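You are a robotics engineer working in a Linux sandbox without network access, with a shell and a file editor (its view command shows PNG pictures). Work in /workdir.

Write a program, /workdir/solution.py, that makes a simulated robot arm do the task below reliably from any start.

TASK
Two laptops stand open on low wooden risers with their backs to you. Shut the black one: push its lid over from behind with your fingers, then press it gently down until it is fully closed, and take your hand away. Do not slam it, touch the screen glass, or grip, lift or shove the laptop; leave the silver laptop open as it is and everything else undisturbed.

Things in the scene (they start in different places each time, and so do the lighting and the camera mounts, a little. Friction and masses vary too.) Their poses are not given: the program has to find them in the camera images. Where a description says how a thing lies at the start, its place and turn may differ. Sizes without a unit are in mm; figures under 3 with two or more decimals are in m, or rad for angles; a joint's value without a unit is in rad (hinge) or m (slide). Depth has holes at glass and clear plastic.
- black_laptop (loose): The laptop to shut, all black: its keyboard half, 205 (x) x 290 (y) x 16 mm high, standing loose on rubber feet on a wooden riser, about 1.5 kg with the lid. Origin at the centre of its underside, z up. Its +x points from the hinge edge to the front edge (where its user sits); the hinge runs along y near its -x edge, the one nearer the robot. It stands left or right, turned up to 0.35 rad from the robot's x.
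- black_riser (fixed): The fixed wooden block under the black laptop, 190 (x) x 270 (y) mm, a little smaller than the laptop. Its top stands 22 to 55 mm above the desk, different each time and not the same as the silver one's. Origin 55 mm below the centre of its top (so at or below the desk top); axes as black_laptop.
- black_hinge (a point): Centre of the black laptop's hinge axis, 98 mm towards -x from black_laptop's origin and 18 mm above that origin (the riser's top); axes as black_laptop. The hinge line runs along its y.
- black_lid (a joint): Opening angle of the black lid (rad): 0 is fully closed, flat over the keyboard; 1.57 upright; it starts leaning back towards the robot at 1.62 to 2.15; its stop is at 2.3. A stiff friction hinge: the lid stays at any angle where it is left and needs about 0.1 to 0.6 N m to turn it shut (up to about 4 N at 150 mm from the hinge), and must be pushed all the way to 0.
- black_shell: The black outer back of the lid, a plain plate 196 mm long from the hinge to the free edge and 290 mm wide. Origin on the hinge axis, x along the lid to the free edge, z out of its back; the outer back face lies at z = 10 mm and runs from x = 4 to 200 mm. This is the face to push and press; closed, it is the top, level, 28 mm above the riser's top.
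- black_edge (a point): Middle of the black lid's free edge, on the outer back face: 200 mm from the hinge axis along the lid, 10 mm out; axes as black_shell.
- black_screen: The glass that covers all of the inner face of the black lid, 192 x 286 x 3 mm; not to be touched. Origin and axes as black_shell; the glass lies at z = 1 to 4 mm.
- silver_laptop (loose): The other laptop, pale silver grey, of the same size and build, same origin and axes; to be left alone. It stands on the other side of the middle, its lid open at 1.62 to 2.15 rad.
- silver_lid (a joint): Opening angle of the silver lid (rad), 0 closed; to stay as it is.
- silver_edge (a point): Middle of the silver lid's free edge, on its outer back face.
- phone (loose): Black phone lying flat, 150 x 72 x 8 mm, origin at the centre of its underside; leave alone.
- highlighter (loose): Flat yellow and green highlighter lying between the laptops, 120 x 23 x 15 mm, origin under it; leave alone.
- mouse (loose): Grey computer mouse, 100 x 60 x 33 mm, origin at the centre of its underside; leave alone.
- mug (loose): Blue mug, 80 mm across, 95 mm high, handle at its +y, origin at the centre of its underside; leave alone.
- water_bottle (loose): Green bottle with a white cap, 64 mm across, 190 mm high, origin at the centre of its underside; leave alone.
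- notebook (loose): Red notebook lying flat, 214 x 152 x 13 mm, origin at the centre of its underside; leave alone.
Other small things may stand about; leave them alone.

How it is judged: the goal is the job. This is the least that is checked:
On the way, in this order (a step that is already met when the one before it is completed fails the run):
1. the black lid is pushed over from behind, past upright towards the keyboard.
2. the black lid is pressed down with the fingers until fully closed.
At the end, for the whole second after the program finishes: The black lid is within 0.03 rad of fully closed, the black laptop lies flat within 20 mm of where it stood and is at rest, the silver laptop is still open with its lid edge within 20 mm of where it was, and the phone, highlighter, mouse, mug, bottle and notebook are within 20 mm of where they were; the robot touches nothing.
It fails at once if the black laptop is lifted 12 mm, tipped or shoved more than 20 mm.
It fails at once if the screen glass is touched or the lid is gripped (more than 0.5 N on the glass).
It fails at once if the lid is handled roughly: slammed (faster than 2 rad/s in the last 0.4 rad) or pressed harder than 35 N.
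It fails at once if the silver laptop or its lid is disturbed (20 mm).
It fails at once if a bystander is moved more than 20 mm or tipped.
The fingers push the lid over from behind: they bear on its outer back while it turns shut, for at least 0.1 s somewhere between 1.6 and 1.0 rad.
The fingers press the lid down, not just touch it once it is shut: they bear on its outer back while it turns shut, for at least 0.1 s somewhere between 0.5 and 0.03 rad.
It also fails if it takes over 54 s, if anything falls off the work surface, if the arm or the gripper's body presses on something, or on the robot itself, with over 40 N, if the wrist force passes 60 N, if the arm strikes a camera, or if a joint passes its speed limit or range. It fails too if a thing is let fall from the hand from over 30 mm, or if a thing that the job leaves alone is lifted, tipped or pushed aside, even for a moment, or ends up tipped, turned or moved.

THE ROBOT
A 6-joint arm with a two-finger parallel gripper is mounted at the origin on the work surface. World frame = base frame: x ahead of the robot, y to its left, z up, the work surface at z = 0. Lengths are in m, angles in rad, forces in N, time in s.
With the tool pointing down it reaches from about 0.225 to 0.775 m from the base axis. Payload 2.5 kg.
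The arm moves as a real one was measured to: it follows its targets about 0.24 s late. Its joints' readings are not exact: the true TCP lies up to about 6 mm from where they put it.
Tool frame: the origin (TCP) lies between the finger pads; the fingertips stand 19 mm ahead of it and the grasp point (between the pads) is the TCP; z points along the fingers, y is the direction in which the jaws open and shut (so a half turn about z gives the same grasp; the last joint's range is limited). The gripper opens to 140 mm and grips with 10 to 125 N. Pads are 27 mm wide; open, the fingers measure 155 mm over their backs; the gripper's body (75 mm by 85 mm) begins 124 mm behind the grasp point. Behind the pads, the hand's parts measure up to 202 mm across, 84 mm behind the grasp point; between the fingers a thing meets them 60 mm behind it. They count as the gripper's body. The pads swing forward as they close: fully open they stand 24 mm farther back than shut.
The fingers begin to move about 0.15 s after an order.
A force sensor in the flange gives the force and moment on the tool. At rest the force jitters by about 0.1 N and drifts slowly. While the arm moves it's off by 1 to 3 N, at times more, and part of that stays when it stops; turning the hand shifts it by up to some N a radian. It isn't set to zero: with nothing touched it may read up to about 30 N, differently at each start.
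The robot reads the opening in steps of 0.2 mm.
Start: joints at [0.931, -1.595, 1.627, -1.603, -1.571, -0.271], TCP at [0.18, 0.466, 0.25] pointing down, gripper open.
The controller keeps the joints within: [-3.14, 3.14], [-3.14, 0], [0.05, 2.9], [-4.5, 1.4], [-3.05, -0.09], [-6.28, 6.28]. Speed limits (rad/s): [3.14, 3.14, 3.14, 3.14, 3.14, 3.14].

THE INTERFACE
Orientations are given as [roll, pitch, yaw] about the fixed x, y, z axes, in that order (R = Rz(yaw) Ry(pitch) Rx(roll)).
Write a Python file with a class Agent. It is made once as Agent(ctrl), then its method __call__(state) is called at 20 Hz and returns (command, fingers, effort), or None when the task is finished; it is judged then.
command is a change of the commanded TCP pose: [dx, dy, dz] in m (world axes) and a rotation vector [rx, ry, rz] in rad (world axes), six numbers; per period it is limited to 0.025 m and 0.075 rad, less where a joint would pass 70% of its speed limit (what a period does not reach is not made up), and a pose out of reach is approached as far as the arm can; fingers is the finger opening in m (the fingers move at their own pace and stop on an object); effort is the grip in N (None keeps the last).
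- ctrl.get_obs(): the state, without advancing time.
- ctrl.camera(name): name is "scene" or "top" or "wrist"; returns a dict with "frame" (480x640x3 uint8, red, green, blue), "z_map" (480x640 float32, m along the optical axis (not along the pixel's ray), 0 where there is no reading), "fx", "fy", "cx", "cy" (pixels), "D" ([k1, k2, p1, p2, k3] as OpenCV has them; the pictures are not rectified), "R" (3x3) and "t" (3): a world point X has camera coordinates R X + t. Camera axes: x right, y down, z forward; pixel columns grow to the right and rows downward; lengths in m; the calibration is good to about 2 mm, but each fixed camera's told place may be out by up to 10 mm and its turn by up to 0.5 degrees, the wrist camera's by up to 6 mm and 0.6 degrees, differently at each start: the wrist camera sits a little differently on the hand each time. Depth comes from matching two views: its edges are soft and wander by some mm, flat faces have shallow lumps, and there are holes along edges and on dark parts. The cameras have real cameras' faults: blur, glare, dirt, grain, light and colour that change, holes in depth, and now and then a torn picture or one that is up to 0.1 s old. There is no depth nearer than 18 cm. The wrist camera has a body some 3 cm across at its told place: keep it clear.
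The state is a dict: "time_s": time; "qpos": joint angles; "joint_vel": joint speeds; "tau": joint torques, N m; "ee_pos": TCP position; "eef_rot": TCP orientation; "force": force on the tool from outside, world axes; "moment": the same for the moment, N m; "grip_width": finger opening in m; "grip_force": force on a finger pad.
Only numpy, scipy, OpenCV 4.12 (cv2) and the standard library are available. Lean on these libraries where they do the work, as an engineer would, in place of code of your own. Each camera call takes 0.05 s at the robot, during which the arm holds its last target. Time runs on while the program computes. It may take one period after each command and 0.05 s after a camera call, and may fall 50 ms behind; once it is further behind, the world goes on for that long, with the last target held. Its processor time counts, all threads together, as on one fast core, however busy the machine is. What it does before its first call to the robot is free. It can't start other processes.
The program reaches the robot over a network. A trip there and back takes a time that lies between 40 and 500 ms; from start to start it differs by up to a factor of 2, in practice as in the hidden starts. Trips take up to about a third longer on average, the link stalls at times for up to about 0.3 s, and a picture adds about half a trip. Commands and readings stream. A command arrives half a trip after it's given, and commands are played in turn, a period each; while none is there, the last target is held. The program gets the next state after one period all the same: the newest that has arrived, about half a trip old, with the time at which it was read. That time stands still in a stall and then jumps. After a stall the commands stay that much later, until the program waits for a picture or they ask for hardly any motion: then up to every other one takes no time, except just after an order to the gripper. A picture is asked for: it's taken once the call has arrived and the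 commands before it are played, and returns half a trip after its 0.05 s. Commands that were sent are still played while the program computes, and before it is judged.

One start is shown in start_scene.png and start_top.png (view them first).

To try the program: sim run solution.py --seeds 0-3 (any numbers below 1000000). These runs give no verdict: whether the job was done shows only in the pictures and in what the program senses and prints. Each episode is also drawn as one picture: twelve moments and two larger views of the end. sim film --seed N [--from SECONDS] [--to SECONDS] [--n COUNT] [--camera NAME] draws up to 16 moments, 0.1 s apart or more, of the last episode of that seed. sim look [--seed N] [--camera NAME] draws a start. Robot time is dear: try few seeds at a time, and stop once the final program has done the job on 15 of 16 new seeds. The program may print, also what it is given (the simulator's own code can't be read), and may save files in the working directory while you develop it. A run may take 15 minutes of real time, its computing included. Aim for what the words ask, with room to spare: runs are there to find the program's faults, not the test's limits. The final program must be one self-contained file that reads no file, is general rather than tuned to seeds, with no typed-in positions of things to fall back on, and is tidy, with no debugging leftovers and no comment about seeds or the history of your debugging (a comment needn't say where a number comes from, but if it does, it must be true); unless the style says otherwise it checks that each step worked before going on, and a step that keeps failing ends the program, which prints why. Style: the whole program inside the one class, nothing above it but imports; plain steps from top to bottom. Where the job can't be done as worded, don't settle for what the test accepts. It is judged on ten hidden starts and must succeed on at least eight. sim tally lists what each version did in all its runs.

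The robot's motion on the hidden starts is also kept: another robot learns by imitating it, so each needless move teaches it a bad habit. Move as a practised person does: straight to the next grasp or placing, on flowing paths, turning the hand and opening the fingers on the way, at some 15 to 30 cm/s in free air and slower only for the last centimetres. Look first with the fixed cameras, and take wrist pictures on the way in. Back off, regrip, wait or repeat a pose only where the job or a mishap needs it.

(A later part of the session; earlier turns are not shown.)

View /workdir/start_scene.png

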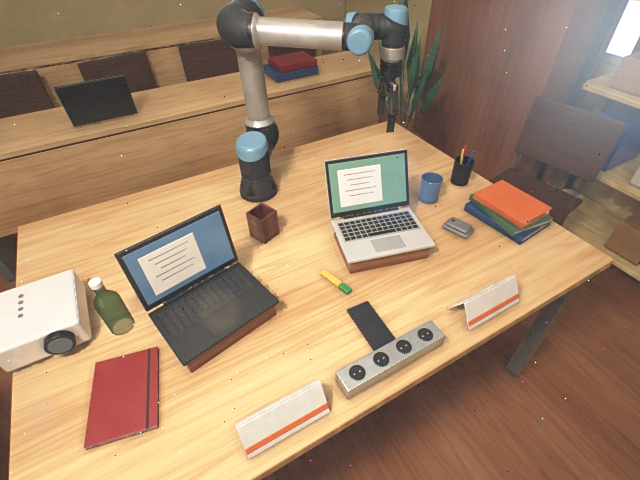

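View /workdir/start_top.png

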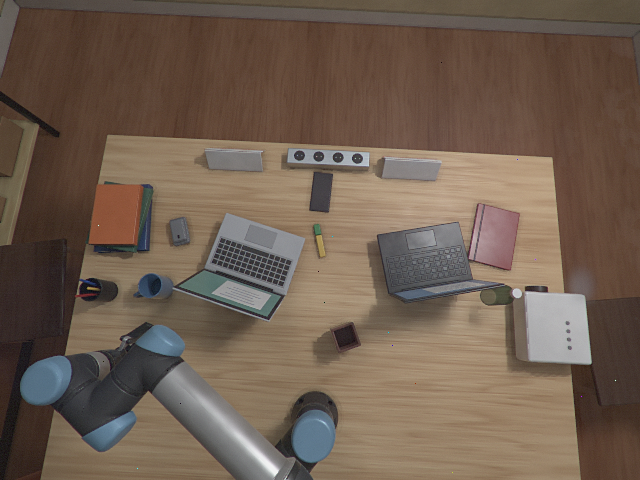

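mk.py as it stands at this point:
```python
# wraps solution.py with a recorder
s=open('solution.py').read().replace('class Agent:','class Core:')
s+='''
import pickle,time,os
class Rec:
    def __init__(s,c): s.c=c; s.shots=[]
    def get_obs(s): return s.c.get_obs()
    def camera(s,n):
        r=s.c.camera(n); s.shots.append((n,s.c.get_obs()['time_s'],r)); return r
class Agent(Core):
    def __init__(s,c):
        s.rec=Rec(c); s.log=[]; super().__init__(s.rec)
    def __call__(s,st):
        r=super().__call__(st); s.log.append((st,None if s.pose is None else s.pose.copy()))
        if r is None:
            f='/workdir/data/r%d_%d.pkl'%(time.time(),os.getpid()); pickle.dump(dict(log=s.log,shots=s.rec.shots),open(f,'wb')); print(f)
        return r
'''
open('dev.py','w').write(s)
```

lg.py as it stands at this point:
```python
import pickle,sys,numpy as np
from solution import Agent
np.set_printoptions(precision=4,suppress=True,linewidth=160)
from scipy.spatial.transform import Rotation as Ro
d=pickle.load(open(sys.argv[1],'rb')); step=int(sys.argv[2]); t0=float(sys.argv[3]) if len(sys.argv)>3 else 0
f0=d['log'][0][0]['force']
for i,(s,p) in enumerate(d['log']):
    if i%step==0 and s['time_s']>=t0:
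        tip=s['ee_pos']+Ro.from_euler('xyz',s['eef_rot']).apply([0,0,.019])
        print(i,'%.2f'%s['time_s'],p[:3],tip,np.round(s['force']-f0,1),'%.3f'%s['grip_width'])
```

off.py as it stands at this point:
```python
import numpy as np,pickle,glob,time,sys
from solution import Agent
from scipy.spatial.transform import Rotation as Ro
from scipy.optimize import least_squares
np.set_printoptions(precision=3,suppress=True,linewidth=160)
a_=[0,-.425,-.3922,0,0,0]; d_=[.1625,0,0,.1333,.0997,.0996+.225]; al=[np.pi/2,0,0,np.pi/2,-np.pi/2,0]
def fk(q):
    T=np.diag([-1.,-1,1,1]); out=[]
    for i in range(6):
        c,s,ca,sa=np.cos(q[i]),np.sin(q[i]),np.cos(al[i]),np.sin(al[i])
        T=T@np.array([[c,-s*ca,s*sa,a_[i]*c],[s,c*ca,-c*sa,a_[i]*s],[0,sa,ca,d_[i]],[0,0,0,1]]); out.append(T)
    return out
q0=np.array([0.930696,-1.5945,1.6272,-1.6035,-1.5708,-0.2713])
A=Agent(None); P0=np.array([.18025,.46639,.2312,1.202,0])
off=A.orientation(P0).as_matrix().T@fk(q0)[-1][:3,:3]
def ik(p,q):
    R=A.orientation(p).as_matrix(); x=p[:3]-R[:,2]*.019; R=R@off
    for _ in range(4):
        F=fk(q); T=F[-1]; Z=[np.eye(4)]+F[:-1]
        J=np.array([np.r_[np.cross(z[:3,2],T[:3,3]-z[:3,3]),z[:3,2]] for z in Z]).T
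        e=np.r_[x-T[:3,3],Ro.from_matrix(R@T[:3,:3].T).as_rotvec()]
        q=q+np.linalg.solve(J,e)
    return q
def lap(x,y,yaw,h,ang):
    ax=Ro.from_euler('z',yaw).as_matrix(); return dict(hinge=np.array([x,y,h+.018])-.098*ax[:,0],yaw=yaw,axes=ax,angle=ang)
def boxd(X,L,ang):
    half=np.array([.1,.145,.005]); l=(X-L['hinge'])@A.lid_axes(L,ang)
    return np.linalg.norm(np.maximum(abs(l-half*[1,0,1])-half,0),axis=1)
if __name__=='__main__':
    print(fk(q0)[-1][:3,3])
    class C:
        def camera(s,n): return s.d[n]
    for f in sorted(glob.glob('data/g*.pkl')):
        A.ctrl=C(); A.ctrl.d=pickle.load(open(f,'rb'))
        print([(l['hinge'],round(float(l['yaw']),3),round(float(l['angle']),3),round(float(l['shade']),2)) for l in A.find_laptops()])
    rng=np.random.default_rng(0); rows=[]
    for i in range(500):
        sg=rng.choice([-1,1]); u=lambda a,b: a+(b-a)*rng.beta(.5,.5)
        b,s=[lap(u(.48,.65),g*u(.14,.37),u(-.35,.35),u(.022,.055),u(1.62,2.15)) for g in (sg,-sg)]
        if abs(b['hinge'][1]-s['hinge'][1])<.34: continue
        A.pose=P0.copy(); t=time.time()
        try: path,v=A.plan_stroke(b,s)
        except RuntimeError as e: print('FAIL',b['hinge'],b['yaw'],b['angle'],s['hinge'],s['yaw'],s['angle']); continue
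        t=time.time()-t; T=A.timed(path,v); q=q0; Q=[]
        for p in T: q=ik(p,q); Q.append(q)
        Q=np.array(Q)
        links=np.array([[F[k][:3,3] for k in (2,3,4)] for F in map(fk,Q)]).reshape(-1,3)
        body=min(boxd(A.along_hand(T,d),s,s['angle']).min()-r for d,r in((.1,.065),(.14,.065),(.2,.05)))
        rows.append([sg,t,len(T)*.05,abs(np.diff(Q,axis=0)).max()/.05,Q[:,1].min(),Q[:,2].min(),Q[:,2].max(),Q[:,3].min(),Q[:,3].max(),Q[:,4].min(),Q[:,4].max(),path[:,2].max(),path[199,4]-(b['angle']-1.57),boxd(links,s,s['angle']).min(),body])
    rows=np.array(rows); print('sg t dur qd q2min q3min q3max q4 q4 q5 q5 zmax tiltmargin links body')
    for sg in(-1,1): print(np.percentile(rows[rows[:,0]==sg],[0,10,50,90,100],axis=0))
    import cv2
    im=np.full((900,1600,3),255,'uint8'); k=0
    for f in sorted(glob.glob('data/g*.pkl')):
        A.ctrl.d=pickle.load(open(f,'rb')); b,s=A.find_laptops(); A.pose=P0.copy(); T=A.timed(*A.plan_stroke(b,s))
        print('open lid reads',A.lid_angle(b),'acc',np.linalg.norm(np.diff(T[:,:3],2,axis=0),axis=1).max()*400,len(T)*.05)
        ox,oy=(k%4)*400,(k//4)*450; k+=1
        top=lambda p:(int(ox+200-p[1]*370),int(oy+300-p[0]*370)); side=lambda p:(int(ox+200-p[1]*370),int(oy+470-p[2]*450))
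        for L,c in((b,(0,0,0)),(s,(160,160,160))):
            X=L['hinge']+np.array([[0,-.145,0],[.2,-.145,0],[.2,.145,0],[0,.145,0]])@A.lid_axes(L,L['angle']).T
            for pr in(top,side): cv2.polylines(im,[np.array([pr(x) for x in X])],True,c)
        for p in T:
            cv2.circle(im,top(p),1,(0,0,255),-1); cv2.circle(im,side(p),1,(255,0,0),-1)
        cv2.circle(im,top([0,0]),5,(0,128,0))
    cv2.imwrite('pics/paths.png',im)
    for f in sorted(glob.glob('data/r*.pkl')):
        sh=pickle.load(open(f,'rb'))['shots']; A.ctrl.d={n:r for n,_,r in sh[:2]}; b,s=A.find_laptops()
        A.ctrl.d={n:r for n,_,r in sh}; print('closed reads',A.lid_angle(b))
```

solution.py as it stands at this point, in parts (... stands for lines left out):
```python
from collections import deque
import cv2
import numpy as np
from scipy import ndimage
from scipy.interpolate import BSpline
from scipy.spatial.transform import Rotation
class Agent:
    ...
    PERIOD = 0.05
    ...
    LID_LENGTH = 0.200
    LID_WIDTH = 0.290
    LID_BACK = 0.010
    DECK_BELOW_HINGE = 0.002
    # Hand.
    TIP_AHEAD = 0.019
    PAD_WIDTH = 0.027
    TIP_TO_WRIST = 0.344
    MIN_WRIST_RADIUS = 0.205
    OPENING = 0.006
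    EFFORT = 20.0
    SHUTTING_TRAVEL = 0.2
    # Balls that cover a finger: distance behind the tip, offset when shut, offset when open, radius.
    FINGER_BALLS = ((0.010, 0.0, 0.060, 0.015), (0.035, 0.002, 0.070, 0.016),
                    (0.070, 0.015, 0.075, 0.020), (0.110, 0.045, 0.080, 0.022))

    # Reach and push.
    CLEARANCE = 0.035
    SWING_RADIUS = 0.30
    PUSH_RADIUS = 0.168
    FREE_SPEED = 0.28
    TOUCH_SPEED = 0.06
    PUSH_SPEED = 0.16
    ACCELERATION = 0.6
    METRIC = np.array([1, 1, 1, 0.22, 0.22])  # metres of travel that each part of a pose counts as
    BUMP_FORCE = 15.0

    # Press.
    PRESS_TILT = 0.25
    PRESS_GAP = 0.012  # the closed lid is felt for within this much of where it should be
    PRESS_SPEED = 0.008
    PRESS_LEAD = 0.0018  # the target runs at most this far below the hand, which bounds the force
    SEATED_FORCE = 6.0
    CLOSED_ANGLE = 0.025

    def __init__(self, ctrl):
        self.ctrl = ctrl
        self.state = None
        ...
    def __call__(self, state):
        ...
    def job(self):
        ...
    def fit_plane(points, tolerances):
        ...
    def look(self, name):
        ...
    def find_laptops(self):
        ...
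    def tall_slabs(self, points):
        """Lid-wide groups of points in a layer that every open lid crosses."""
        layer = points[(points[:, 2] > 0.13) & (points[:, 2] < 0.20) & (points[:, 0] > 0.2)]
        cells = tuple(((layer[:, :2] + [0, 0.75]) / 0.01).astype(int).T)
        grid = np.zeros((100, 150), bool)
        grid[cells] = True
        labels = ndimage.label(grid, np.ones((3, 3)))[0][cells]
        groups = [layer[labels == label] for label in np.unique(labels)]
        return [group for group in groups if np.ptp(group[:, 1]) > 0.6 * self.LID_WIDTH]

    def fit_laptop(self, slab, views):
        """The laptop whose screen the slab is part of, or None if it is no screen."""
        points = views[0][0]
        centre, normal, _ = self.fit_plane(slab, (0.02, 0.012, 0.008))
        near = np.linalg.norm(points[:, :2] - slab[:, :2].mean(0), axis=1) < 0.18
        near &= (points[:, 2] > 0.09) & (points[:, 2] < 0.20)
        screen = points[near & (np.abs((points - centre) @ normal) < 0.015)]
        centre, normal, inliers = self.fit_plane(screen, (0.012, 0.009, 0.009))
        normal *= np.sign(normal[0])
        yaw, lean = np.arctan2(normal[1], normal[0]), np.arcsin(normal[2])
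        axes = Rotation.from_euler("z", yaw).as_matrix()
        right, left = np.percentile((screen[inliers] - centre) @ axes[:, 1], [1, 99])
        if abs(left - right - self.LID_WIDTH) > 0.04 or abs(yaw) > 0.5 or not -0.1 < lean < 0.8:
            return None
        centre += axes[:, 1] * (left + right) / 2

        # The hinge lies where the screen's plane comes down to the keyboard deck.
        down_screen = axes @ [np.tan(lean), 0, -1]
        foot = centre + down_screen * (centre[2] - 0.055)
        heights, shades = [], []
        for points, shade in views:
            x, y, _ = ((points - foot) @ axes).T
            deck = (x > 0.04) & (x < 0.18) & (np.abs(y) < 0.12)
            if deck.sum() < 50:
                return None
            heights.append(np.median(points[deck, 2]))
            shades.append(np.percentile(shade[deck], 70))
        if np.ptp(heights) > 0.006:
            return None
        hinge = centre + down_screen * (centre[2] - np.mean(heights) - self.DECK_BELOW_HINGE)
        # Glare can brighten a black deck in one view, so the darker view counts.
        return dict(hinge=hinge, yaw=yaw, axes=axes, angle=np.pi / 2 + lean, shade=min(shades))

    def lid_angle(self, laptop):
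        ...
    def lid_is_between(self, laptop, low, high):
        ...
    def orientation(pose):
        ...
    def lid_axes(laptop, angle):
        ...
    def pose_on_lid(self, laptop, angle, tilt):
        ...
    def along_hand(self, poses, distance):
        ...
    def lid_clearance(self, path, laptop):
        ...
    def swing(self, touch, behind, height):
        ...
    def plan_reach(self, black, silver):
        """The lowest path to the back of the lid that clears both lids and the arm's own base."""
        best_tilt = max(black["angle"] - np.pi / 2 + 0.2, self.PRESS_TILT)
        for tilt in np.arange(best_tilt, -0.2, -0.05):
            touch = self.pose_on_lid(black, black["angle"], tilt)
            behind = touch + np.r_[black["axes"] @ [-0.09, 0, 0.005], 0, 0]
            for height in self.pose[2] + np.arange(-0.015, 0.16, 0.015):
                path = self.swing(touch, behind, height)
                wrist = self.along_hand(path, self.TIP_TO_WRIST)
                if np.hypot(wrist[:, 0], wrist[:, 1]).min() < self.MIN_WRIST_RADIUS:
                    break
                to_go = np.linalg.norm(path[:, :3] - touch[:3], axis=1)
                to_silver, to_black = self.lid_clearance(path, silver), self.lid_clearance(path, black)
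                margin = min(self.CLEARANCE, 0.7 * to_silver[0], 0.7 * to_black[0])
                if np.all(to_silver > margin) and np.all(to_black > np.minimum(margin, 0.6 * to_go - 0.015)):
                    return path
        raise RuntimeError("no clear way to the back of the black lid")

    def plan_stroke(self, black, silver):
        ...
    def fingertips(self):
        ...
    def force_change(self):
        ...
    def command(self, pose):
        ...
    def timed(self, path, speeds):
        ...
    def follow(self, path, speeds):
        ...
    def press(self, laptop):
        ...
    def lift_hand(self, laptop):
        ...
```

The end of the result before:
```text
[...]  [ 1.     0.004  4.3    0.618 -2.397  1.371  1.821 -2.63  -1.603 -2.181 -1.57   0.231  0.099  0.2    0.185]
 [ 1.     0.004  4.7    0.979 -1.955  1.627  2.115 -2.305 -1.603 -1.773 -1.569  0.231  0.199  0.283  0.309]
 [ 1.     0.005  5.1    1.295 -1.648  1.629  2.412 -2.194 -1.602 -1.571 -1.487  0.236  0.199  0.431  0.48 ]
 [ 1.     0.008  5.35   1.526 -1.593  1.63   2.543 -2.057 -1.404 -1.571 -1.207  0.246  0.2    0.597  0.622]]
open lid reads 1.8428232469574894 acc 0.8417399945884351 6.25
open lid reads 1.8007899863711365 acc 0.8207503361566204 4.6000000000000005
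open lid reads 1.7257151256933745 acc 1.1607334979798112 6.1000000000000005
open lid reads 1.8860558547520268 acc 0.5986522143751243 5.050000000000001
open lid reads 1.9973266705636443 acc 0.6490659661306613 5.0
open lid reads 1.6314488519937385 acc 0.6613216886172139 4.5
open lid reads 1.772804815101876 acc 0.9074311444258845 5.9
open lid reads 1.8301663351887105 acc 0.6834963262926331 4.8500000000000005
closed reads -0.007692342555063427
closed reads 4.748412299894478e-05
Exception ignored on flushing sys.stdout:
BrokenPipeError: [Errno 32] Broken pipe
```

```bash
cd /workdir; sed -i 's/SHUTTING_TRAVEL = 0.2/SHUTTING_TRAVEL = 0.12/' solution.py; python3 mk.py; mkdir -p old; mv data/r*.pkl old; sim run dev.py --seeds 2-7
cat > an.py <<'E'
import pickle,glob,sys,numpy as np,cv2
from solution import Agent
from scipy.spatial.transform import Rotation as Ro
np.set_printoptions(precision=1,suppress=True,linewidth=170)
class C:
    def camera(s,n): return s.d[n]
A=Agent(C())
def box(P,L,z):
    q=(P-L['hinge'])@L['axes']; m=(abs(q[:,2]-z)<.005)&(q[:,0]>.08)&(q[:,0]<.235)&(abs(q[:,1])<.175)
    q=q[m]; return np.array([np.percentile(q[q[:,1]<-.03,0],98),np.percentile(q[q[:,1]>.03,0],98),np.percentile(q[:,1],[1,99]).mean()])*1e3
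for f in sorted(glob.glob('data/r*.pkl')):
    d=pickle.load(open(f,'rb')); sh=d['shots']; A.ctrl.d={n:r for n,_,r in sh[:2]}; b,s=A.find_laptops(); P0=A.look('scene')[0]
    angs=[]
    for n,_,r in sh[2:]:
        A.ctrl.d={n:r}; angs.append(round(float(A.lid_angle(b)),3))
    P1=A.look('scene')[0]
    S=[x for x,_ in d['log']]; T=np.array([x['time_s'] for x in S]); F=np.array([x['force'] for x in S]); cmd=np.array([p for _,p in d['log']])
    tip=np.array([x['ee_pos']+Ro.from_euler('xyz',x['eef_rot']).apply([0,0,.019]) for x in S])
    dF=np.array([F[i]-np.median(F[max(0,i-19):i+1],0) for i in range(len(F))]); k=T<sh[2][1]; lo=tip[:,2].argmin()
    print(f[-9:],'y %.2f ang %.2f shade %.2f/%.2f'%(b['hinge'][1],b['angle'],b['shade'],s['shade']),'tilt %.2f'%cmd[:,4].max(),'reads',angs,'seat mm %.1f'%((tip[lo,2]-A.pose_on_lid(b,0,.25)[2])*1e3),
      'stroke dF %.1f press %.1f'%(np.linalg.norm(dF[k],axis=1).max(),dF[~k,2].max()),'t %.1f %.1f %.1f'%(sh[2][1],T[lo],T[-1]),'shift',box(P1,b,.010)-box(P0,b,-.002),'yawerr %.3f'%(S[-1]['eef_rot'][2]-b['yaw']),'stall %.2f'%np.sort(np.diff(T))[-3])
E
python3 an.py
```

```text
seed 2: ran (10.17 s)
  peaks (forces smoothed over 0.04 s; joint_speed as a share of its limit): {'wrist_N': 13.46, 'joint_speed': 0.24}
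  printed:
    The black laptop is shut.
    /workdir/data/r1799214267_5227.pkl
seed 3: ran (11.47 s)
  peaks (forces smoothed over 0.04 s; joint_speed as a share of its limit): {'wrist_N': 11.79, 'joint_speed': 0.42}
  printed:
    The black laptop is shut.
    /workdir/data/r1799214267_5226.pkl
seed 4: ran (10.27 s)
  peaks (forces smoothed over 0.04 s; joint_speed as a share of its limit): {'wrist_N': 12.55, 'joint_speed': 0.37}
  printed:
    The black laptop is shut.
    /workdir/data/r1799214266_5228.pkl
seed 5: ran (11.15 s)
  peaks (forces smoothed over 0.04 s; joint_speed as a share of its limit): {'wrist_N': 13.67, 'joint_speed': 0.42}
  printed:
    The black laptop is shut.
    /workdir/data/r1799214268_5230.pkl
seed 6: ran (9.4 s)
  peaks (forces smoothed over 0.04 s; joint_speed as a share of its limit): {'wrist_N': 12.58, 'joint_speed': 0.18}
  printed:
    The black laptop is shut.
    /workdir/data/r1799214275_5666.pkl
seed 7: ran (9.52 s)
  peaks (forces smoothed over 0.04 s; joint_speed as a share of its limit): {'wrist_N': 12.0, 'joint_speed': 0.25}
  printed:
    The black laptop is shut.
    /workdir/data/r1799214275_5669.pkl
seed 2 drawn, picture: /workdir/pics/film_16_2.png
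seed 3 drawn, picture: /workdir/pics/film_16_3.png
seed 4 drawn, picture: /workdir/pics/film_16_4.png
seed 5 drawn, picture: /workdir/pics/film_16_5.png
seed 6 drawn, picture: /workdir/pics/film_16_6.png
seed 7 drawn, picture: /workdir/pics/film_16_7.png
6 run
_5228.pkl y 0.38 ang 2.12 shade 0.35/0.98 tilt 0.75 reads [0.127, 0.001] seat mm 3.2 stroke dF 6.3 press 9.0 t 5.7 8.1 8.8 shift [-1.7  1.2  2.3] yawerr -0.000 stall 0.23
_5226.pkl y -0.28 ang 1.97 shade 0.40/1.23 tilt 0.59 reads [0.136, -0.002] seat mm 2.5 stroke dF 5.9 press 10.3 t 6.7 9.3 9.9 shift [ 0.  -1.8  0.2] yawerr 0.000 stall 0.13
_5227.pkl y 0.18 ang 1.99 shade 0.49/1.06 tilt 0.62 reads [0.129, 0.002] seat mm 2.9 stroke dF 6.3 press 10.8 t 5.5 8.0 8.7 shift [-2.8 -0.5 -1.8] yawerr -0.000 stall 0.06
_5230.pkl y -0.24 ang 1.88 shade 0.40/1.21 tilt 0.46 reads [0.129, -0.003] seat mm 2.3 stroke dF 6.1 press 11.8 t 6.5 9.0 9.6 shift [ 0.2 -0.2 -0.5] yawerr 0.000 stall 0.13
_5666.pkl y 0.24 ang 1.75 shade 0.33/1.07 tilt 0.38 reads [0.128, -0.001] seat mm 2.9 stroke dF 5.3 press 11.1 t 5.0 7.2 7.9 shift [-1.1  2.  -1.1] yawerr 0.000 stall 0.06
_5669.pkl y 0.21 ang 1.96 shade 0.41/1.33 tilt 0.59 reads [0.123, -0.0] seat mm 3.3 stroke dF 5.1 press 9.6 t 5.2 7.3 8.1 shift [-0.7 -0.4 -0.2] yawerr -0.000 stall 0.06
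```

View /workdir/pics/film_16_5.png

```bash
cd /workdir; sed -i 's/PRESS_GAP = 0.012/PRESS_GAP = 0.010/; s/PRESS_LEAD = 0.0018/PRESS_LEAD = 0.002/' solution.py; python3 mk.py; mv data/r*.pkl old
sed 's/np.arange(best_tilt, -0.2, -0.05)/np.arange(0.0, -0.2, -0.05)/' dev.py > upright.py; sim run upright.py --seeds 4; python3 an.py; python3 lg.py data/r*.pkl 2 2.5 | head -40; sim film --seed 4 --from 2.8 --to 6 --n 12 --camera wrist
```

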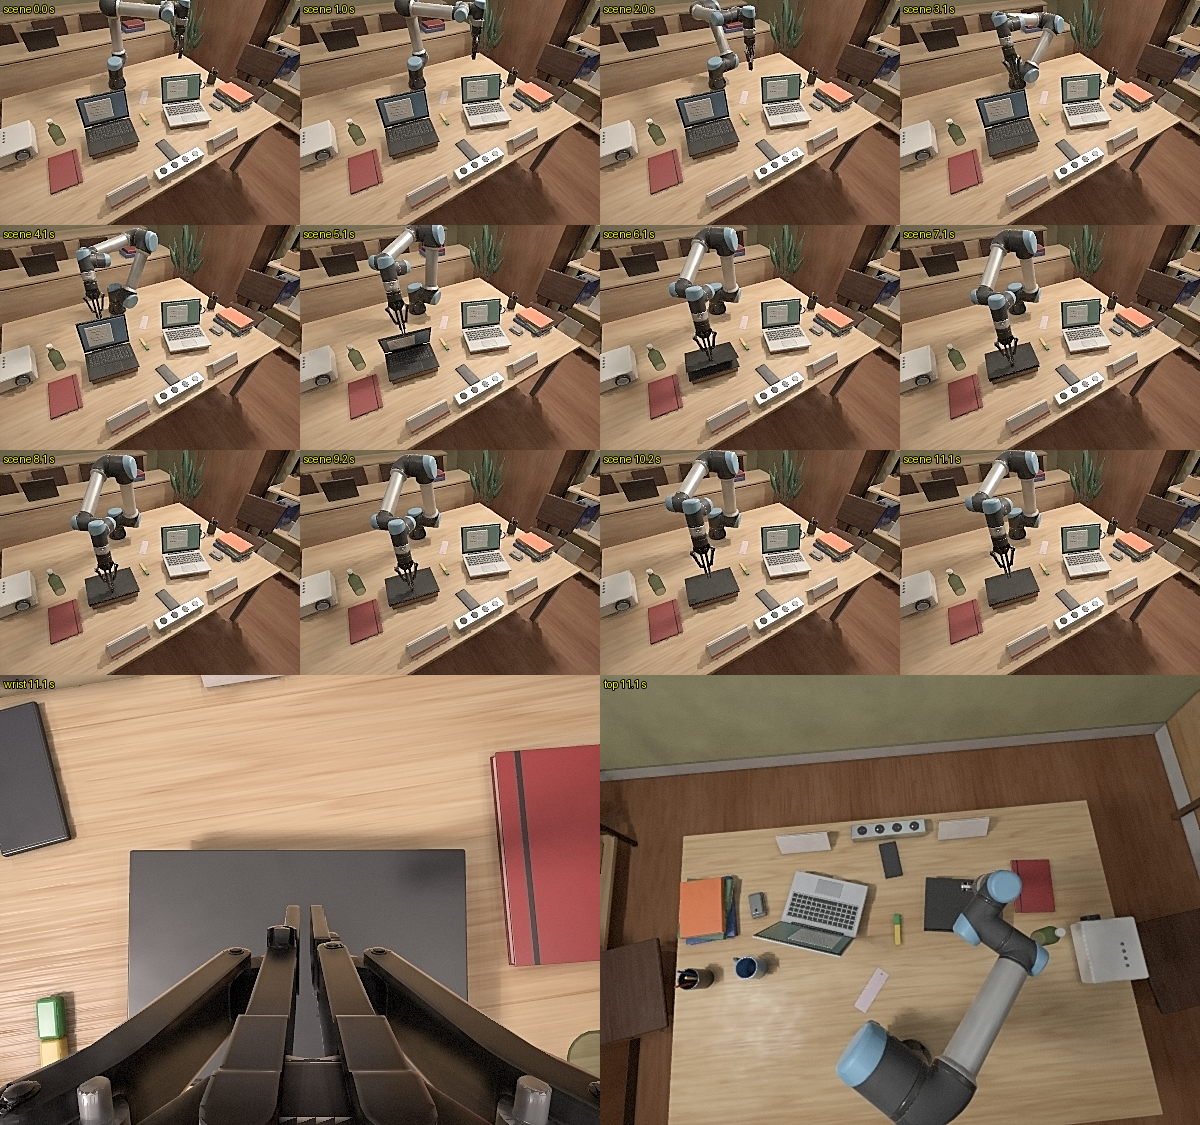

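```text
seed 4: ran (9.58 s)
  peaks (forces smoothed over 0.04 s; joint_speed as a share of its limit): {'wrist_N': 13.34, 'joint_speed': 0.33}
  printed:
    The black laptop is shut.
    /workdir/data/r1799214296_9689.pkl
seed 4 drawn, picture: /workdir/pics/film_17_4.png
1 run
_9689.pkl y 0.38 ang 2.12 shade 0.35/0.98 tilt 0.25 reads [0.123, 0.001] seat mm 3.2 stroke dF 4.8 press 10.7 t 5.6 7.4 8.1 shift [-0.4  0.5  0.6] yawerr -0.000 stall 0.23
44 2.51 [0.3924 0.4158 0.2072] [0.3706 0.4226 0.2014] [ 1.1  7.7 -0.6] 0.006
46 2.60 [0.398  0.4141 0.2112] [0.3772 0.4205 0.2013] [0.9 8.  0. ] 0.006
48 2.71 [0.4082 0.411  0.2176] [0.3835 0.4186 0.203 ] [ 1.3  8.  -0.3] 0.006
50 2.80 [0.4216 0.4069 0.2246] [0.3884 0.4171 0.2053] [1.7 7.5 0.1] 0.006
52 2.90 [0.4356 0.4026 0.2304] [0.3939 0.4154 0.2087] [-1.5  8.8 -0.9] 0.006
54 3.01 [0.4501 0.3982 0.2348] [0.4031 0.4127 0.2143] [-2.1  8.4 -1.3] 0.006
56 3.10 [0.4649 0.3937 0.2379] [0.4131 0.4097 0.2196] [-2.1  8.2 -1.4] 0.006
58 3.20 [0.4798 0.3891 0.2395] [0.4257 0.4059 0.2254] [ 0.1  8.  -1.9] 0.006
60 3.30 [0.4948 0.3845 0.2398] [0.4393 0.4019 0.2303] [-0.1  8.5 -0.6] 0.006
62 3.40 [0.5098 0.38   0.2387] [0.4535 0.3976 0.2343] [-0.1  8.6 -0.4] 0.006
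64 3.50 [0.5246 0.3755 0.2361] [0.4682 0.3932 0.2371] [-0.9  9.   1.1] 0.006
66 3.61 [0.5391 0.371  0.232 ] [0.4843 0.3884 0.2387] [-1.1 10.5  3.3] 0.006
68 3.70 [0.5531 0.3667 0.2266] [0.4979 0.3843 0.2387] [-1.8  8.7  3.1] 0.006
70 3.80 [0.5667 0.3626 0.2199] [0.5128 0.3797 0.2372] [-1.1  8.6  3.3] 0.006
72 3.91 [0.5796 0.3587 0.2118] [0.5287 0.3748 0.234 ] [-1.   9.1  1.6] 0.006
74 3.97 [0.5917 0.3549 0.2026] [0.5371 0.3723 0.2316] [0.1 8.  1.9] 0.006
76 3.97 [0.603  0.3515 0.1923] [0.5371 0.3723 0.2316] [0.1 8.  1.9] 0.006
78 4.20 [0.6133 0.3484 0.1809] [0.5671 0.3629 0.2186] [2.3 8.5 1.1] 0.006
80 4.30 [0.6226 0.3455 0.1686] [0.5736 0.3608 0.2151] [ 0.9  8.5 -0.2] 0.006
82 4.40 [0.6307 0.343  0.1555] [0.5794 0.3591 0.2116] [-0.9  9.9  1.2] 0.006
84 4.50 [0.637  0.3411 0.1431] [0.5878 0.3567 0.2055] [1.2 9.7 1.5] 0.006
86 4.60 [0.6417 0.3397 0.132 ] [0.5974 0.3537 0.1971] [1.  9.2 1.2] 0.006
88 4.70 [0.6451 0.3386 0.1221] [0.6074 0.3507 0.187 ] [1.3 8.5 2.6] 0.006
90 4.81 [0.6476 0.3379 0.1135] [0.6176 0.3476 0.1746] [2.  7.7 2.3] 0.006
92 4.90 [0.6495 0.3373 0.1061] [0.6253 0.3452 0.1634] [3.3 8.8 0.9] 0.006
94 5.01 [0.6508 0.3369 0.0999] [0.6329 0.3429 0.1503] [1.5 9.5 0.2] 0.006
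96 5.10 [0.6516 0.3367 0.0953] [0.6379 0.3413 0.1397] [ 1.9  9.8 -0.2] 0.006
98 5.20 [0.6518 0.3366 0.0943] [0.6421 0.3399 0.1292] [1.4 8.4 0.1] 0.006
100 5.67 [0.6518 0.3366 0.0943] [0.651  0.337  0.0976] [ 0.4  8.3 -0. ] 0.006
102 5.77 [0.6518 0.3366 0.0939] [0.6514 0.3368 0.0958] [ 0.1  8.6 -0.3] 0.006
104 5.87 [0.6518 0.3366 0.0931] [0.6516 0.3368 0.095 ] [ 0.9  8.1 -0.3] 0.006
106 5.97 [0.6518 0.3366 0.0927] [0.6517 0.3367 0.0947] [ 0.3  8.  -0.1] 0.006
108 6.07 [0.6518 0.3366 0.0922] [0.6517 0.3367 0.0942] [ 0.5  8.3 -0.4] 0.006
110 6.17 [0.6518 0.3366 0.0917] [0.6517 0.3367 0.0937] [ 0.7  8.3 -0.6] 0.006
112 6.27 [0.6518 0.3366 0.0912] [0.6518 0.3367 0.0932] [1.2 8.  0.4] 0.006
114 6.37 [0.6518 0.3366 0.0907] [0.6518 0.3367 0.0927] [0.2 7.3 1.1] 0.006
116 6.47 [0.6518 0.3366 0.0902] [0.6518 0.3367 0.0922] [0.7 7.6 0.3] 0.006
118 6.57 [0.6518 0.3366 0.0897] [0.6518 0.3367 0.0917] [0.8 8.  1.1] 0.006
120 6.67 [0.6518 0.3366 0.0893] [0.6518 0.3367 0.0913] [1.5 7.4 0.7] 0.006
122 6.77 [0.6518 0.3366 0.0888] [0.6519 0.3367 0.0908] [2.  7.4 0.7] 0.006
picture: /workdir/pics/part_0_4.png
```

```bash
cd /workdir; python3 - <<'E'
s=open('solution.py').read()
s=s.replace('''        groups = [layer[labels == label] for label in np.unique(labels)]
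        return [group for group in groups if np.ptp(group[:, 1]) > 0.6 * self.LID_WIDTH]
''','''        groups = []
        for label in np.unique(labels):
            group = layer[labels == label]
            y = group[:, 1]
            if np.ptp(y) > 1.6 * self.LID_WIDTH:  # two lids side by side
                left = y > (y.min() + y.max()) / 2
                groups += [group[left], group[~left]]
            elif np.ptp(y) > 0.6 * self.LID_WIDTH:
                groups.append(group)
        return groups
''').replace('self.LID_WIDTH) > 0.04 or','self.LID_WIDTH) > 0.07 or')
open('solution.py','w').write(s)
E
cat solution.py; sim run solution.py --seeds 100-107
```

```text
from collections import deque

import cv2
import numpy as np
from scipy import ndimage
from scipy.interpolate import BSpline
from scipy.spatial.transform import Rotation


class Agent:
    """Shuts the black laptop with one stroke of the closed fingers.

    A hand pose is [x, y, z, yaw, tilt]: the middle of the fingertips, the
    heading of the hand, and how far the fingers point ahead of straight down.
    The jaws' axis stays level, and lies along the hinge during the stroke.
    """

    PERIOD = 0.05

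    # Laptop, measured from the hinge axis.
    LID_LENGTH = 0.200
    LID_WIDTH = 0.290
    LID_BACK = 0.010
    DECK_BELOW_HINGE = 0.002

    # Hand.
    TIP_AHEAD = 0.019
    PAD_WIDTH = 0.027
    TIP_TO_WRIST = 0.344
    MIN_WRIST_RADIUS = 0.205
    OPENING = 0.006
    EFFORT = 20.0
    SHUTTING_TRAVEL = 0.12
    # Balls that cover a finger: distance behind the tip, offset when shut, offset when open, radius.
    FINGER_BALLS = ((0.010, 0.0, 0.060, 0.015), (0.035, 0.002, 0.070, 0.016),
                    (0.070, 0.015, 0.075, 0.020), (0.110, 0.045, 0.080, 0.022))

    # Reach and push.
    CLEARANCE = 0.035
    SWING_RADIUS = 0.30
    PUSH_RADIUS = 0.168
    FREE_SPEED = 0.28
    TOUCH_SPEED = 0.06
    PUSH_SPEED = 0.16
    ACCELERATION = 0.6
    METRIC = np.array([1, 1, 1, 0.22, 0.22])  # metres of travel that each part of a pose counts as
    BUMP_FORCE = 15.0

    # Press.
    PRESS_TILT = 0.25
    PRESS_GAP = 0.010  # the closed lid is felt for within this much of where it should be
    PRESS_SPEED = 0.008
    PRESS_LEAD = 0.002  # the target runs at most this far below the hand, which bounds the force
    SEATED_FORCE = 6.0
    CLOSED_ANGLE = 0.025

    def __init__(self, ctrl):
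        self.ctrl = ctrl
        self.state = None
        self.pose = None
        self.forces = deque(maxlen=20)
        self.steps = self.job()

    def __call__(self, state):
        self.state = state
        self.forces.append(state["force"])
        try:
            return next(self.steps, None)
        except RuntimeError as why:
            print("Stopped:", why)
            return None

    def job(self):
        self.pose = np.r_[self.fingertips(), self.state["eef_rot"][2], 0.0]

        # 1. Find both laptops with the fixed cameras.
        black, silver = self.find_laptops()

        # 2. Reach behind the black lid and push it over until it is nearly shut.
        yield from self.follow(*self.plan_stroke(black, silver))
        if not self.lid_is_between(black, -self.CLOSED_ANGLE, 0.4):
            yield from self.lift_hand(black)
            raise RuntimeError("the lid did not come down with the fingers")

        # 3. Press it closed, take the hand away, and see that it stayed closed.
        above_lid = self.pose
        for attempt in range(3):
            if attempt:
                yield from self.follow(np.linspace(self.pose, above_lid, 100), np.full(100, self.PUSH_SPEED))
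            seated = yield from self.press(black)
            yield from self.lift_hand(black)
            if seated and self.lid_is_between(black, -self.CLOSED_ANGLE, self.CLOSED_ANGLE):
                print("The black laptop is shut.")
                return
        raise RuntimeError("the lid was not both felt and seen to be closed after three presses")

    # ---------------------------------------------------------------- seeing

    @staticmethod
    def fit_plane(points, tolerances):
        """Centre, upward normal and inliers of a plane, trimmed at each tolerance."""
        inliers = np.ones(len(points), bool)
        for tolerance in tolerances:
            if inliers.sum() < 30:
                raise RuntimeError("too few depth readings on a flat face")
            centre = points[inliers].mean(0)
            normal = np.linalg.eigh(np.cov(points[inliers].T))[1][:, 0]
            inliers = np.abs((points - centre) @ normal) < tolerance
        return centre, normal * np.copysign(1, normal[2]), inliers

    def look(self, name):
        """Points ahead of the robot, levelled on the desk, and their brightness over the desk's."""
        shot = self.ctrl.camera(name)
        rows, cols = 2 * np.argwhere(shot["z_map"][::2, ::2] > 0).T
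        K = np.array([[shot["fx"], 0, shot["cx"]], [0, shot["fy"], shot["cy"]], [0, 0, 1]])
        pixels = np.c_[cols, rows].astype(float)[:, None]
        rays = cv2.undistortPoints(pixels, K, np.asarray(shot["D"], float))[:, 0]
        points = np.c_[rays, np.ones(len(rays))] * shot["z_map"][rows, cols, None]
        points = (points - shot["t"]) @ shot["R"]
        grey = shot["frame"][rows, cols].mean(1)
        ahead = np.all((points > [0.0, -0.7, -0.04]) & (points < [0.9, 0.7, 0.33]), axis=1)
        points, grey = points[ahead], grey[ahead]

        low = points[:, 2] < 0.025
        centre, normal, _ = self.fit_plane(points[low], (0.012, 0.006, 0.004, 0.004))
        eye = -shot["R"].T @ shot["t"]
        level = Rotation.from_rotvec(np.cross(normal, [0, 0, 1]))
        points = level.apply(points - eye) + eye
        points[:, 2] -= (level.apply(centre - eye) + eye)[2]
        return points, grey / np.median(grey[low])

    def find_laptops(self):
        """The black and the silver laptop, each with its hinge, yaw and lid angle."""
        for _ in range(3):
            try:
                views = [self.look("scene"), self.look("top")]
                laptops = [self.fit_laptop(slab, views) for slab in self.tall_slabs(views[0][0])]
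                laptops = sorted(filter(None, laptops), key=lambda laptop: laptop["shade"])
                if len(laptops) != 2:
                    raise RuntimeError(f"{len(laptops)} open laptops seen, not 2")
                if laptops[1]["shade"] < 1.2 * laptops[0]["shade"]:
                    raise RuntimeError("neither laptop is clearly the darker")
                return laptops
            except RuntimeError as error:
                why = error
        raise RuntimeError(f"cannot find the black laptop: {why}")

    def tall_slabs(self, points):
        """Lid-wide groups of points in a layer that every open lid crosses."""
        layer = points[(points[:, 2] > 0.13) & (points[:, 2] < 0.20) & (points[:, 0] > 0.2)]
        cells = tuple(((layer[:, :2] + [0, 0.75]) / 0.01).astype(int).T)
        grid = np.zeros((100, 150), bool)
        grid[cells] = True
        labels = ndimage.label(grid, np.ones((3, 3)))[0][cells]
        groups = []
        for label in np.unique(labels):
            group = layer[labels == label]
            y = group[:, 1]
            if np.ptp(y) > 1.6 * self.LID_WIDTH:  # two lids side by side
                left = y > (y.min() + y.max()) / 2
                groups += [group[left], group[~left]]
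            elif np.ptp(y) > 0.6 * self.LID_WIDTH:
                groups.append(group)
        return groups

    def fit_laptop(self, slab, views):
        """The laptop whose screen the slab is part of, or None if it is no screen."""
        points = views[0][0]
        centre, normal, _ = self.fit_plane(slab, (0.02, 0.012, 0.008))
        near = np.linalg.norm(points[:, :2] - slab[:, :2].mean(0), axis=1) < 0.18
        near &= (points[:, 2] > 0.09) & (points[:, 2] < 0.20)
        screen = points[near & (np.abs((points - centre) @ normal) < 0.015)]
        centre, normal, inliers = self.fit_plane(screen, (0.012, 0.009, 0.009))
        normal *= np.sign(normal[0])
        yaw, lean = np.arctan2(normal[1], normal[0]), np.arcsin(normal[2])
        axes = Rotation.from_euler("z", yaw).as_matrix()
        right, left = np.percentile((screen[inliers] - centre) @ axes[:, 1], [1, 99])
        if abs(left - right - self.LID_WIDTH) > 0.07 or abs(yaw) > 0.5 or not -0.1 < lean < 0.8:
            return None
        centre += axes[:, 1] * (left + right) / 2

        # The hinge lies where the screen's plane comes down to the keyboard deck.
        down_screen = axes @ [np.tan(lean), 0, -1]
        foot = centre + down_screen * (centre[2] - 0.055)
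        heights, shades = [], []
        for points, shade in views:
            x, y, _ = ((points - foot) @ axes).T
            deck = (x > 0.04) & (x < 0.18) & (np.abs(y) < 0.12)
            if deck.sum() < 50:
                return None
            heights.append(np.median(points[deck, 2]))
            shades.append(np.percentile(shade[deck], 70))
        if np.ptp(heights) > 0.006:
            return None
        hinge = centre + down_screen * (centre[2] - np.mean(heights) - self.DECK_BELOW_HINGE)
        # Glare can brighten a black deck in one view, so the darker view counts.
        return dict(hinge=hinge, yaw=yaw, axes=axes, angle=np.pi / 2 + lean, shade=min(shades))

    def lid_angle(self, laptop):
        """The angle of a lowered lid, from the strips of its back on both sides of the hand."""
        points, _ = self.look("scene")
        x, y, z = ((points - laptop["hinge"]) @ laptop["axes"]).T
        radius = np.hypot(x, z)
        strips = (radius > 0.10) & (radius < 0.185) & (np.abs(y) > 0.07) & (np.abs(y) < 0.135) & (z > -0.01)
        if strips.sum() < 20:
            return np.nan
        return np.median(np.arctan2(z, x)[strips] - self.LID_BACK / radius[strips])

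    def lid_is_between(self, laptop, low, high):
        """Whether the lid is seen within these angles, allowing for a faulty picture."""
        return any(low < self.lid_angle(laptop) < high for _ in range(3))

    # -------------------------------------------------------------- planning

    @staticmethod
    def orientation(pose):
        return Rotation.from_euler("xyz", [np.pi, -pose[4], pose[3]])

    @staticmethod
    def lid_axes(laptop, angle):
        """Columns: along the lid to its free edge, along the hinge, out of its back."""
        return laptop["axes"] @ Rotation.from_euler("y", -angle).as_matrix()

    def pose_on_lid(self, laptop, angle, tilt):
        """The hand pose that just touches the back of the lid at this lid angle."""
        sin, cos = np.sin(angle - tilt), np.cos(angle - tilt)
        along = self.PUSH_RADIUS - self.PAD_WIDTH / 2 * cos
        out = self.LID_BACK + self.PAD_WIDTH / 2 * abs(sin)
        if cos < 0:  # the lid leans over the fingers, so its top meets their side
            out -= (self.LID_LENGTH - self.PUSH_RADIUS) * cos / sin
        tip = laptop["hinge"] + self.lid_axes(laptop, angle) @ [along, 0, out]
        return np.r_[tip, laptop["yaw"], tilt]

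    def along_hand(self, poses, distance):
        """Points on the hand's axis, this far behind the fingertips."""
        yaw, tilt = poses[:, 3], poses[:, 4]
        fingers = np.c_[np.sin(tilt) * np.cos(yaw), np.sin(tilt) * np.sin(yaw), -np.cos(tilt)]
        return poses[:, :3] - distance * fingers

    def lid_clearance(self, path, laptop):
        """Gap between an open lid and the hand, whose fingers shut over the first part of the path."""
        half = np.array([self.LID_LENGTH, self.LID_WIDTH, self.LID_BACK]) / 2
        axes = self.lid_axes(laptop, laptop["angle"])
        jaws = np.c_[-np.sin(path[:, 3]), np.cos(path[:, 3]), np.zeros(len(path))]
        travelled = np.linalg.norm((path - path[0]) * self.METRIC, axis=1)
        still_open = np.clip(1 - travelled / self.SHUTTING_TRAVEL, 0, 1)[:, None]
        gaps = []
        for behind, shut, wide, radius in self.FINGER_BALLS:
            for side in (-1, 1):
                centres = self.along_hand(path, behind) + side * (shut + (wide - shut) * still_open) * jaws
                local = (centres - laptop["hinge"]) @ axes - half * [1, 0, 1]
                gaps.append(np.linalg.norm(np.maximum(np.abs(local) - half, 0), axis=1) - radius)
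        return np.min(gaps, axis=0)

    def swing(self, touch, behind, height):
        """A smooth path past the robot's base, drawn to this height, that meets the lid from behind."""
        controls = np.linspace(self.pose, behind, 5)
        middle = controls[1:-1]
        middle[:, :2] *= np.maximum(self.SWING_RADIUS / np.hypot(middle[:, 0], middle[:, 1]), 1)[:, None]
        middle[:, 2] = np.maximum(middle[:, 2], height)
        middle[:, 4] = behind[4] * np.array([0.0, 0.15, 0.55])
        knots = np.r_[0, 0, 0, np.linspace(0, 1, 4), 1, 1, 1]
        return BSpline(knots, np.vstack([controls, touch]), 3)(np.linspace(0, 1, 200))

    def plan_reach(self, black, silver):
        """The lowest path to the back of the lid that clears both lids and the arm's own base."""
        best_tilt = max(black["angle"] - np.pi / 2 + 0.2, self.PRESS_TILT)
        for tilt in np.arange(best_tilt, -0.2, -0.05):
            touch = self.pose_on_lid(black, black["angle"], tilt)
            behind = touch + np.r_[black["axes"] @ [-0.09, 0, 0.005], 0, 0]
            for height in self.pose[2] + np.arange(-0.015, 0.16, 0.015):
                path = self.swing(touch, behind, height)
                wrist = self.along_hand(path, self.TIP_TO_WRIST)
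                if np.hypot(wrist[:, 0], wrist[:, 1]).min() < self.MIN_WRIST_RADIUS:
                    break
                to_go = np.linalg.norm(path[:, :3] - touch[:3], axis=1)
                to_silver, to_black = self.lid_clearance(path, silver), self.lid_clearance(path, black)
                margin = min(self.CLEARANCE, 0.7 * to_silver[0], 0.7 * to_black[0])
                if np.all(to_silver > margin) and np.all(to_black > np.minimum(margin, 0.6 * to_go - 0.015)):
                    return path
        raise RuntimeError("no clear way to the back of the black lid")

    def plan_stroke(self, black, silver):
        """Path and speeds for the reach and, without a stop, the arc about the hinge."""
        reach = self.plan_reach(black, silver)
        last_angle = self.PRESS_GAP / self.PUSH_RADIUS
        angles = np.linspace(black["angle"], last_angle, 200)[1:]
        tilts = np.linspace(reach[-1, 4], self.PRESS_TILT, 200)[1:]
        arc = np.array([self.pose_on_lid(black, angle, tilt) for angle, tilt in zip(angles, tilts)])
        path = np.vstack([reach, arc])
        speeds = np.r_[np.full(len(reach), self.FREE_SPEED),
                       np.interp(angles, [last_angle, 0.5], [0.05, self.PUSH_SPEED])]
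        speeds[np.linalg.norm(path[:, :3] - reach[-1, :3], axis=1) < 0.015] = self.TOUCH_SPEED
        return path, speeds

    # ---------------------------------------------------------------- moving

    def fingertips(self):
        """Where the robot last reported the middle of the fingertips."""
        return self.state["ee_pos"] + Rotation.from_euler("xyz", self.state["eef_rot"]).apply([0, 0, self.TIP_AHEAD])

    def force_change(self):
        """The force against that of the last second, which takes out the sensor's offset and drift."""
        return self.forces[-1] - np.median(self.forces, axis=0)

    def command(self, pose):
        """The order that takes the commanded pose to this one."""
        old, new = self.orientation(self.pose), self.orientation(pose)
        ahead = [0, 0, self.TIP_AHEAD]
        shift = (pose[:3] - new.apply(ahead)) - (self.pose[:3] - old.apply(ahead))
        self.pose = pose
        return np.r_[shift, (new * old.inv()).as_rotvec()], self.OPENING, self.EFFORT

    def timed(self, path, speeds):
        """One pose per period along the path, within its speeds and the acceleration."""
        lengths = np.linalg.norm(np.diff(path, axis=0) * self.METRIC, axis=1)
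        budget = 2 * self.ACCELERATION * np.r_[0, np.cumsum(lengths)]
        squared = np.r_[0, speeds[1:-1], 0] ** 2
        squared = np.minimum.accumulate(squared - budget) + budget
        squared = np.minimum.accumulate((squared + budget)[::-1])[::-1] - budget
        speeds = np.sqrt(np.maximum(squared, 0))
        times = np.r_[0, np.cumsum(2 * lengths / (speeds[1:] + speeds[:-1]))]
        ticks = np.linspace(0, times[-1], int(times[-1] / self.PERIOD) + 2)[1:]
        return np.column_stack([np.interp(ticks, times, column) for column in path.T])

    def follow(self, path, speeds):
        """Move along the path; on a bump, go a little way back along it and stop."""
        poses = self.timed(path, speeds)
        for index, pose in enumerate(poses):
            yield self.command(pose)
            if np.linalg.norm(self.force_change()) > self.BUMP_FORCE:
                for earlier in poses[:index][::-1][:15]:
                    yield self.command(earlier)
                raise RuntimeError("the hand met something that does not give way")

    def press(self, laptop):
        """Lower the fingers until the lid is felt to seat; returns whether it was."""
        floor = self.pose_on_lid(laptop, 0.0, self.PRESS_TILT)[2] - self.PRESS_GAP
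        deadline = self.state["time_s"] + 10.0
        while self.pose[2] > floor and self.state["time_s"] < deadline:
            if self.force_change()[2] > self.SEATED_FORCE:
                return True
            room = self.PRESS_LEAD - (self.fingertips()[2] - self.pose[2])
            step = np.clip(room, 0, self.PRESS_SPEED * self.PERIOD)
            yield self.command(self.pose - [0, 0, step, 0, 0])
        return False

    def lift_hand(self, laptop):
        """Take the hand up off the lid, and check that it came away."""
        start = self.pose
        path = np.linspace(start, start + np.r_[laptop["axes"] @ [-0.02, 0, 0.10], 0, 0], 100)
        for pose in self.timed(path, np.full(len(path), self.FREE_SPEED)):
            yield self.command(pose)
        deadline = self.state["time_s"] + 2.0
        while self.fingertips()[2] < start[2] + 0.04:
            if self.state["time_s"] > deadline:
                raise RuntimeError("the hand did not come away from the lid")
            yield self.command(self.pose)
seed 100: ran (9.08 s)
  peaks (forces smoothed over 0.04 s; joint_speed as a share of its limit): {'wrist_N': 13.61, 'joint_speed': 0.3}
  printed:
    The black laptop is shut.
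seed 101: ran (10.65 s)
  peaks (forces smoothed over 0.04 s; joint_speed as a share of its limit): {'wrist_N': 15.55, 'joint_speed': 0.43}
  printed:
    The black laptop is shut.
seed 102: ran (8.74 s)
  peaks (forces smoothed over 0.04 s; joint_speed as a share of its limit): {'wrist_N': 15.6, 'joint_speed': 0.28}
  printed:
    The black laptop is shut.
seed 103: ran (10.13 s)
  peaks (forces smoothed over 0.04 s; joint_speed as a share of its limit): {'wrist_N': 16.34, 'joint_speed': 0.37}
  printed:
    The black laptop is shut.
seed 104: ran (9.02 s)
  peaks (forces smoothed over 0.04 s; joint_speed as a share of its limit): {'wrist_N': 13.79, 'joint_speed': 0.27}
  printed:
    The black laptop is shut.
seed 105: ran (10.92 s)
  peaks (forces smoothed over 0.04 s; joint_speed as a share of its limit): {'wrist_N': 14.35, 'joint_speed': 0.47}
  printed:
    The black laptop is shut.
seed 106: ran (10.58 s)
  peaks (forces smoothed over 0.04 s; joint_speed as a share of its limit): {'wrist_N': 14.28, 'joint_speed': 0.37}
  printed:
    The black laptop is shut.
seed 107: ran (9.12 s)
  peaks (forces smoothed over 0.04 s; joint_speed as a share of its limit): {'wrist_N': 16.85, 'joint_speed': 0.22}
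  printed:
    The black laptop is shut.
seed 100 drawn, picture: /workdir/pics/film_25_100.png
seed 101 drawn, picture: /workdir/pics/film_25_101.png
seed 102 drawn, picture: /workdir/pics/film_25_102.png
seed 103 drawn, picture: /workdir/pics/film_25_103.png
seed 104 drawn, picture: /workdir/pics/film_25_104.png
seed 105 drawn, picture: /workdir/pics/film_25_105.png
seed 106 drawn, picture: /workdir/pics/film_25_106.png
seed 107 drawn, picture: /workdir/pics/film_25_107.png
8 run
```

```bash
cd /workdir; sim run solution.py --seeds 108-115 | grep -v -e drawn -e printed; sim tally; python3 - <<'E'
import cv2,glob,numpy as np
ims=[]
for s in range(100,116):
    im=cv2.imread(glob.glob(f'pics/film_*_{s}.png')[0])
    a=np.hstack([im[0:225,0:300],im[450:675,900:1200]]); ims.append(a)
cv2.imwrite('pics/ends.png',np.vstack([np.hstack((ims+[ims[0]*0]*2)[i:i+3]) for i in range(0,18,3)]))
E
```

View /workdir/pics/ends.png

```text
seed 108: ran (9.13 s)
  peaks (forces smoothed over 0.04 s; joint_speed as a share of its limit): {'wrist_N': 13.93, 'joint_speed': 0.24}
    The black laptop is shut.
seed 109: ran (10.7 s)
  peaks (forces smoothed over 0.04 s; joint_speed as a share of its limit): {'wrist_N': 15.14, 'joint_speed': 0.37}
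    The black laptop is shut.
seed 110: ran (10.87 s)
  peaks (forces smoothed over 0.04 s; joint_speed as a share of its limit): {'wrist_N': 15.11, 'joint_speed': 0.45}
    The black laptop is shut.
seed 111: ran (2.16 s)
  peaks (forces smoothed over 0.04 s; joint_speed as a share of its limit): {'wrist_N': 0.02, 'joint_speed': 0.0}
    Stopped: cannot find the black laptop: 1 open laptops seen, not 2
seed 112: ran (10.69 s)
  peaks (forces smoothed over 0.04 s; joint_speed as a share of its limit): {'wrist_N': 16.13, 'joint_speed': 0.44}
    The black laptop is shut.
seed 113: ran (2.25 s)
  peaks (forces smoothed over 0.04 s; joint_speed as a share of its limit): {'wrist_N': 0.02, 'joint_speed': 0.0}
    Stopped: cannot find the black laptop: 1 open laptops seen, not 2
seed 114: ran (10.25 s)
  peaks (forces smoothed over 0.04 s; joint_speed as a share of its limit): {'wrist_N': 14.36, 'joint_speed': 0.35}
    The black laptop is shut.
seed 115: ran (10.87 s)
  peaks (forces smoothed over 0.04 s; joint_speed as a share of its limit): {'wrist_N': 14.7, 'joint_speed': 0.48}
    The black laptop is shut.
8 run
version 1, grab.py: 8 runs, on seeds 0-7; peak wrist force 0 N, highest fall 0 mm, largest shift of a thing to be left alone 0 mm
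version 2, dev.py: 2 runs, on seeds 0-1; peak wrist force 23 N, highest fall 0 mm, largest shift of a thing to be left alone 0 mm
version 3, dev.py: 6 runs, on seeds 2-7; peak wrist force 14 N, highest fall 0 mm, largest shift of a thing to be left alone 0 mm
version 4, upright.py: 1 runs, on seeds 4; peak wrist force 13 N, highest fall 0 mm, largest shift of a thing to be left alone 0 mm
version 5, solution.py as it stands: 16 runs, on seeds 100-115; peak wrist force 17 N, highest fall 0 mm, largest shift of a thing to be left alone 0 mm
Traceback (most recent call last):
  File "<stdin>", line 4, in <module>
IndexError: list index out of range
```

```text
The path /workdir/pics/ends.png does not exist. Please provide a valid path.
```

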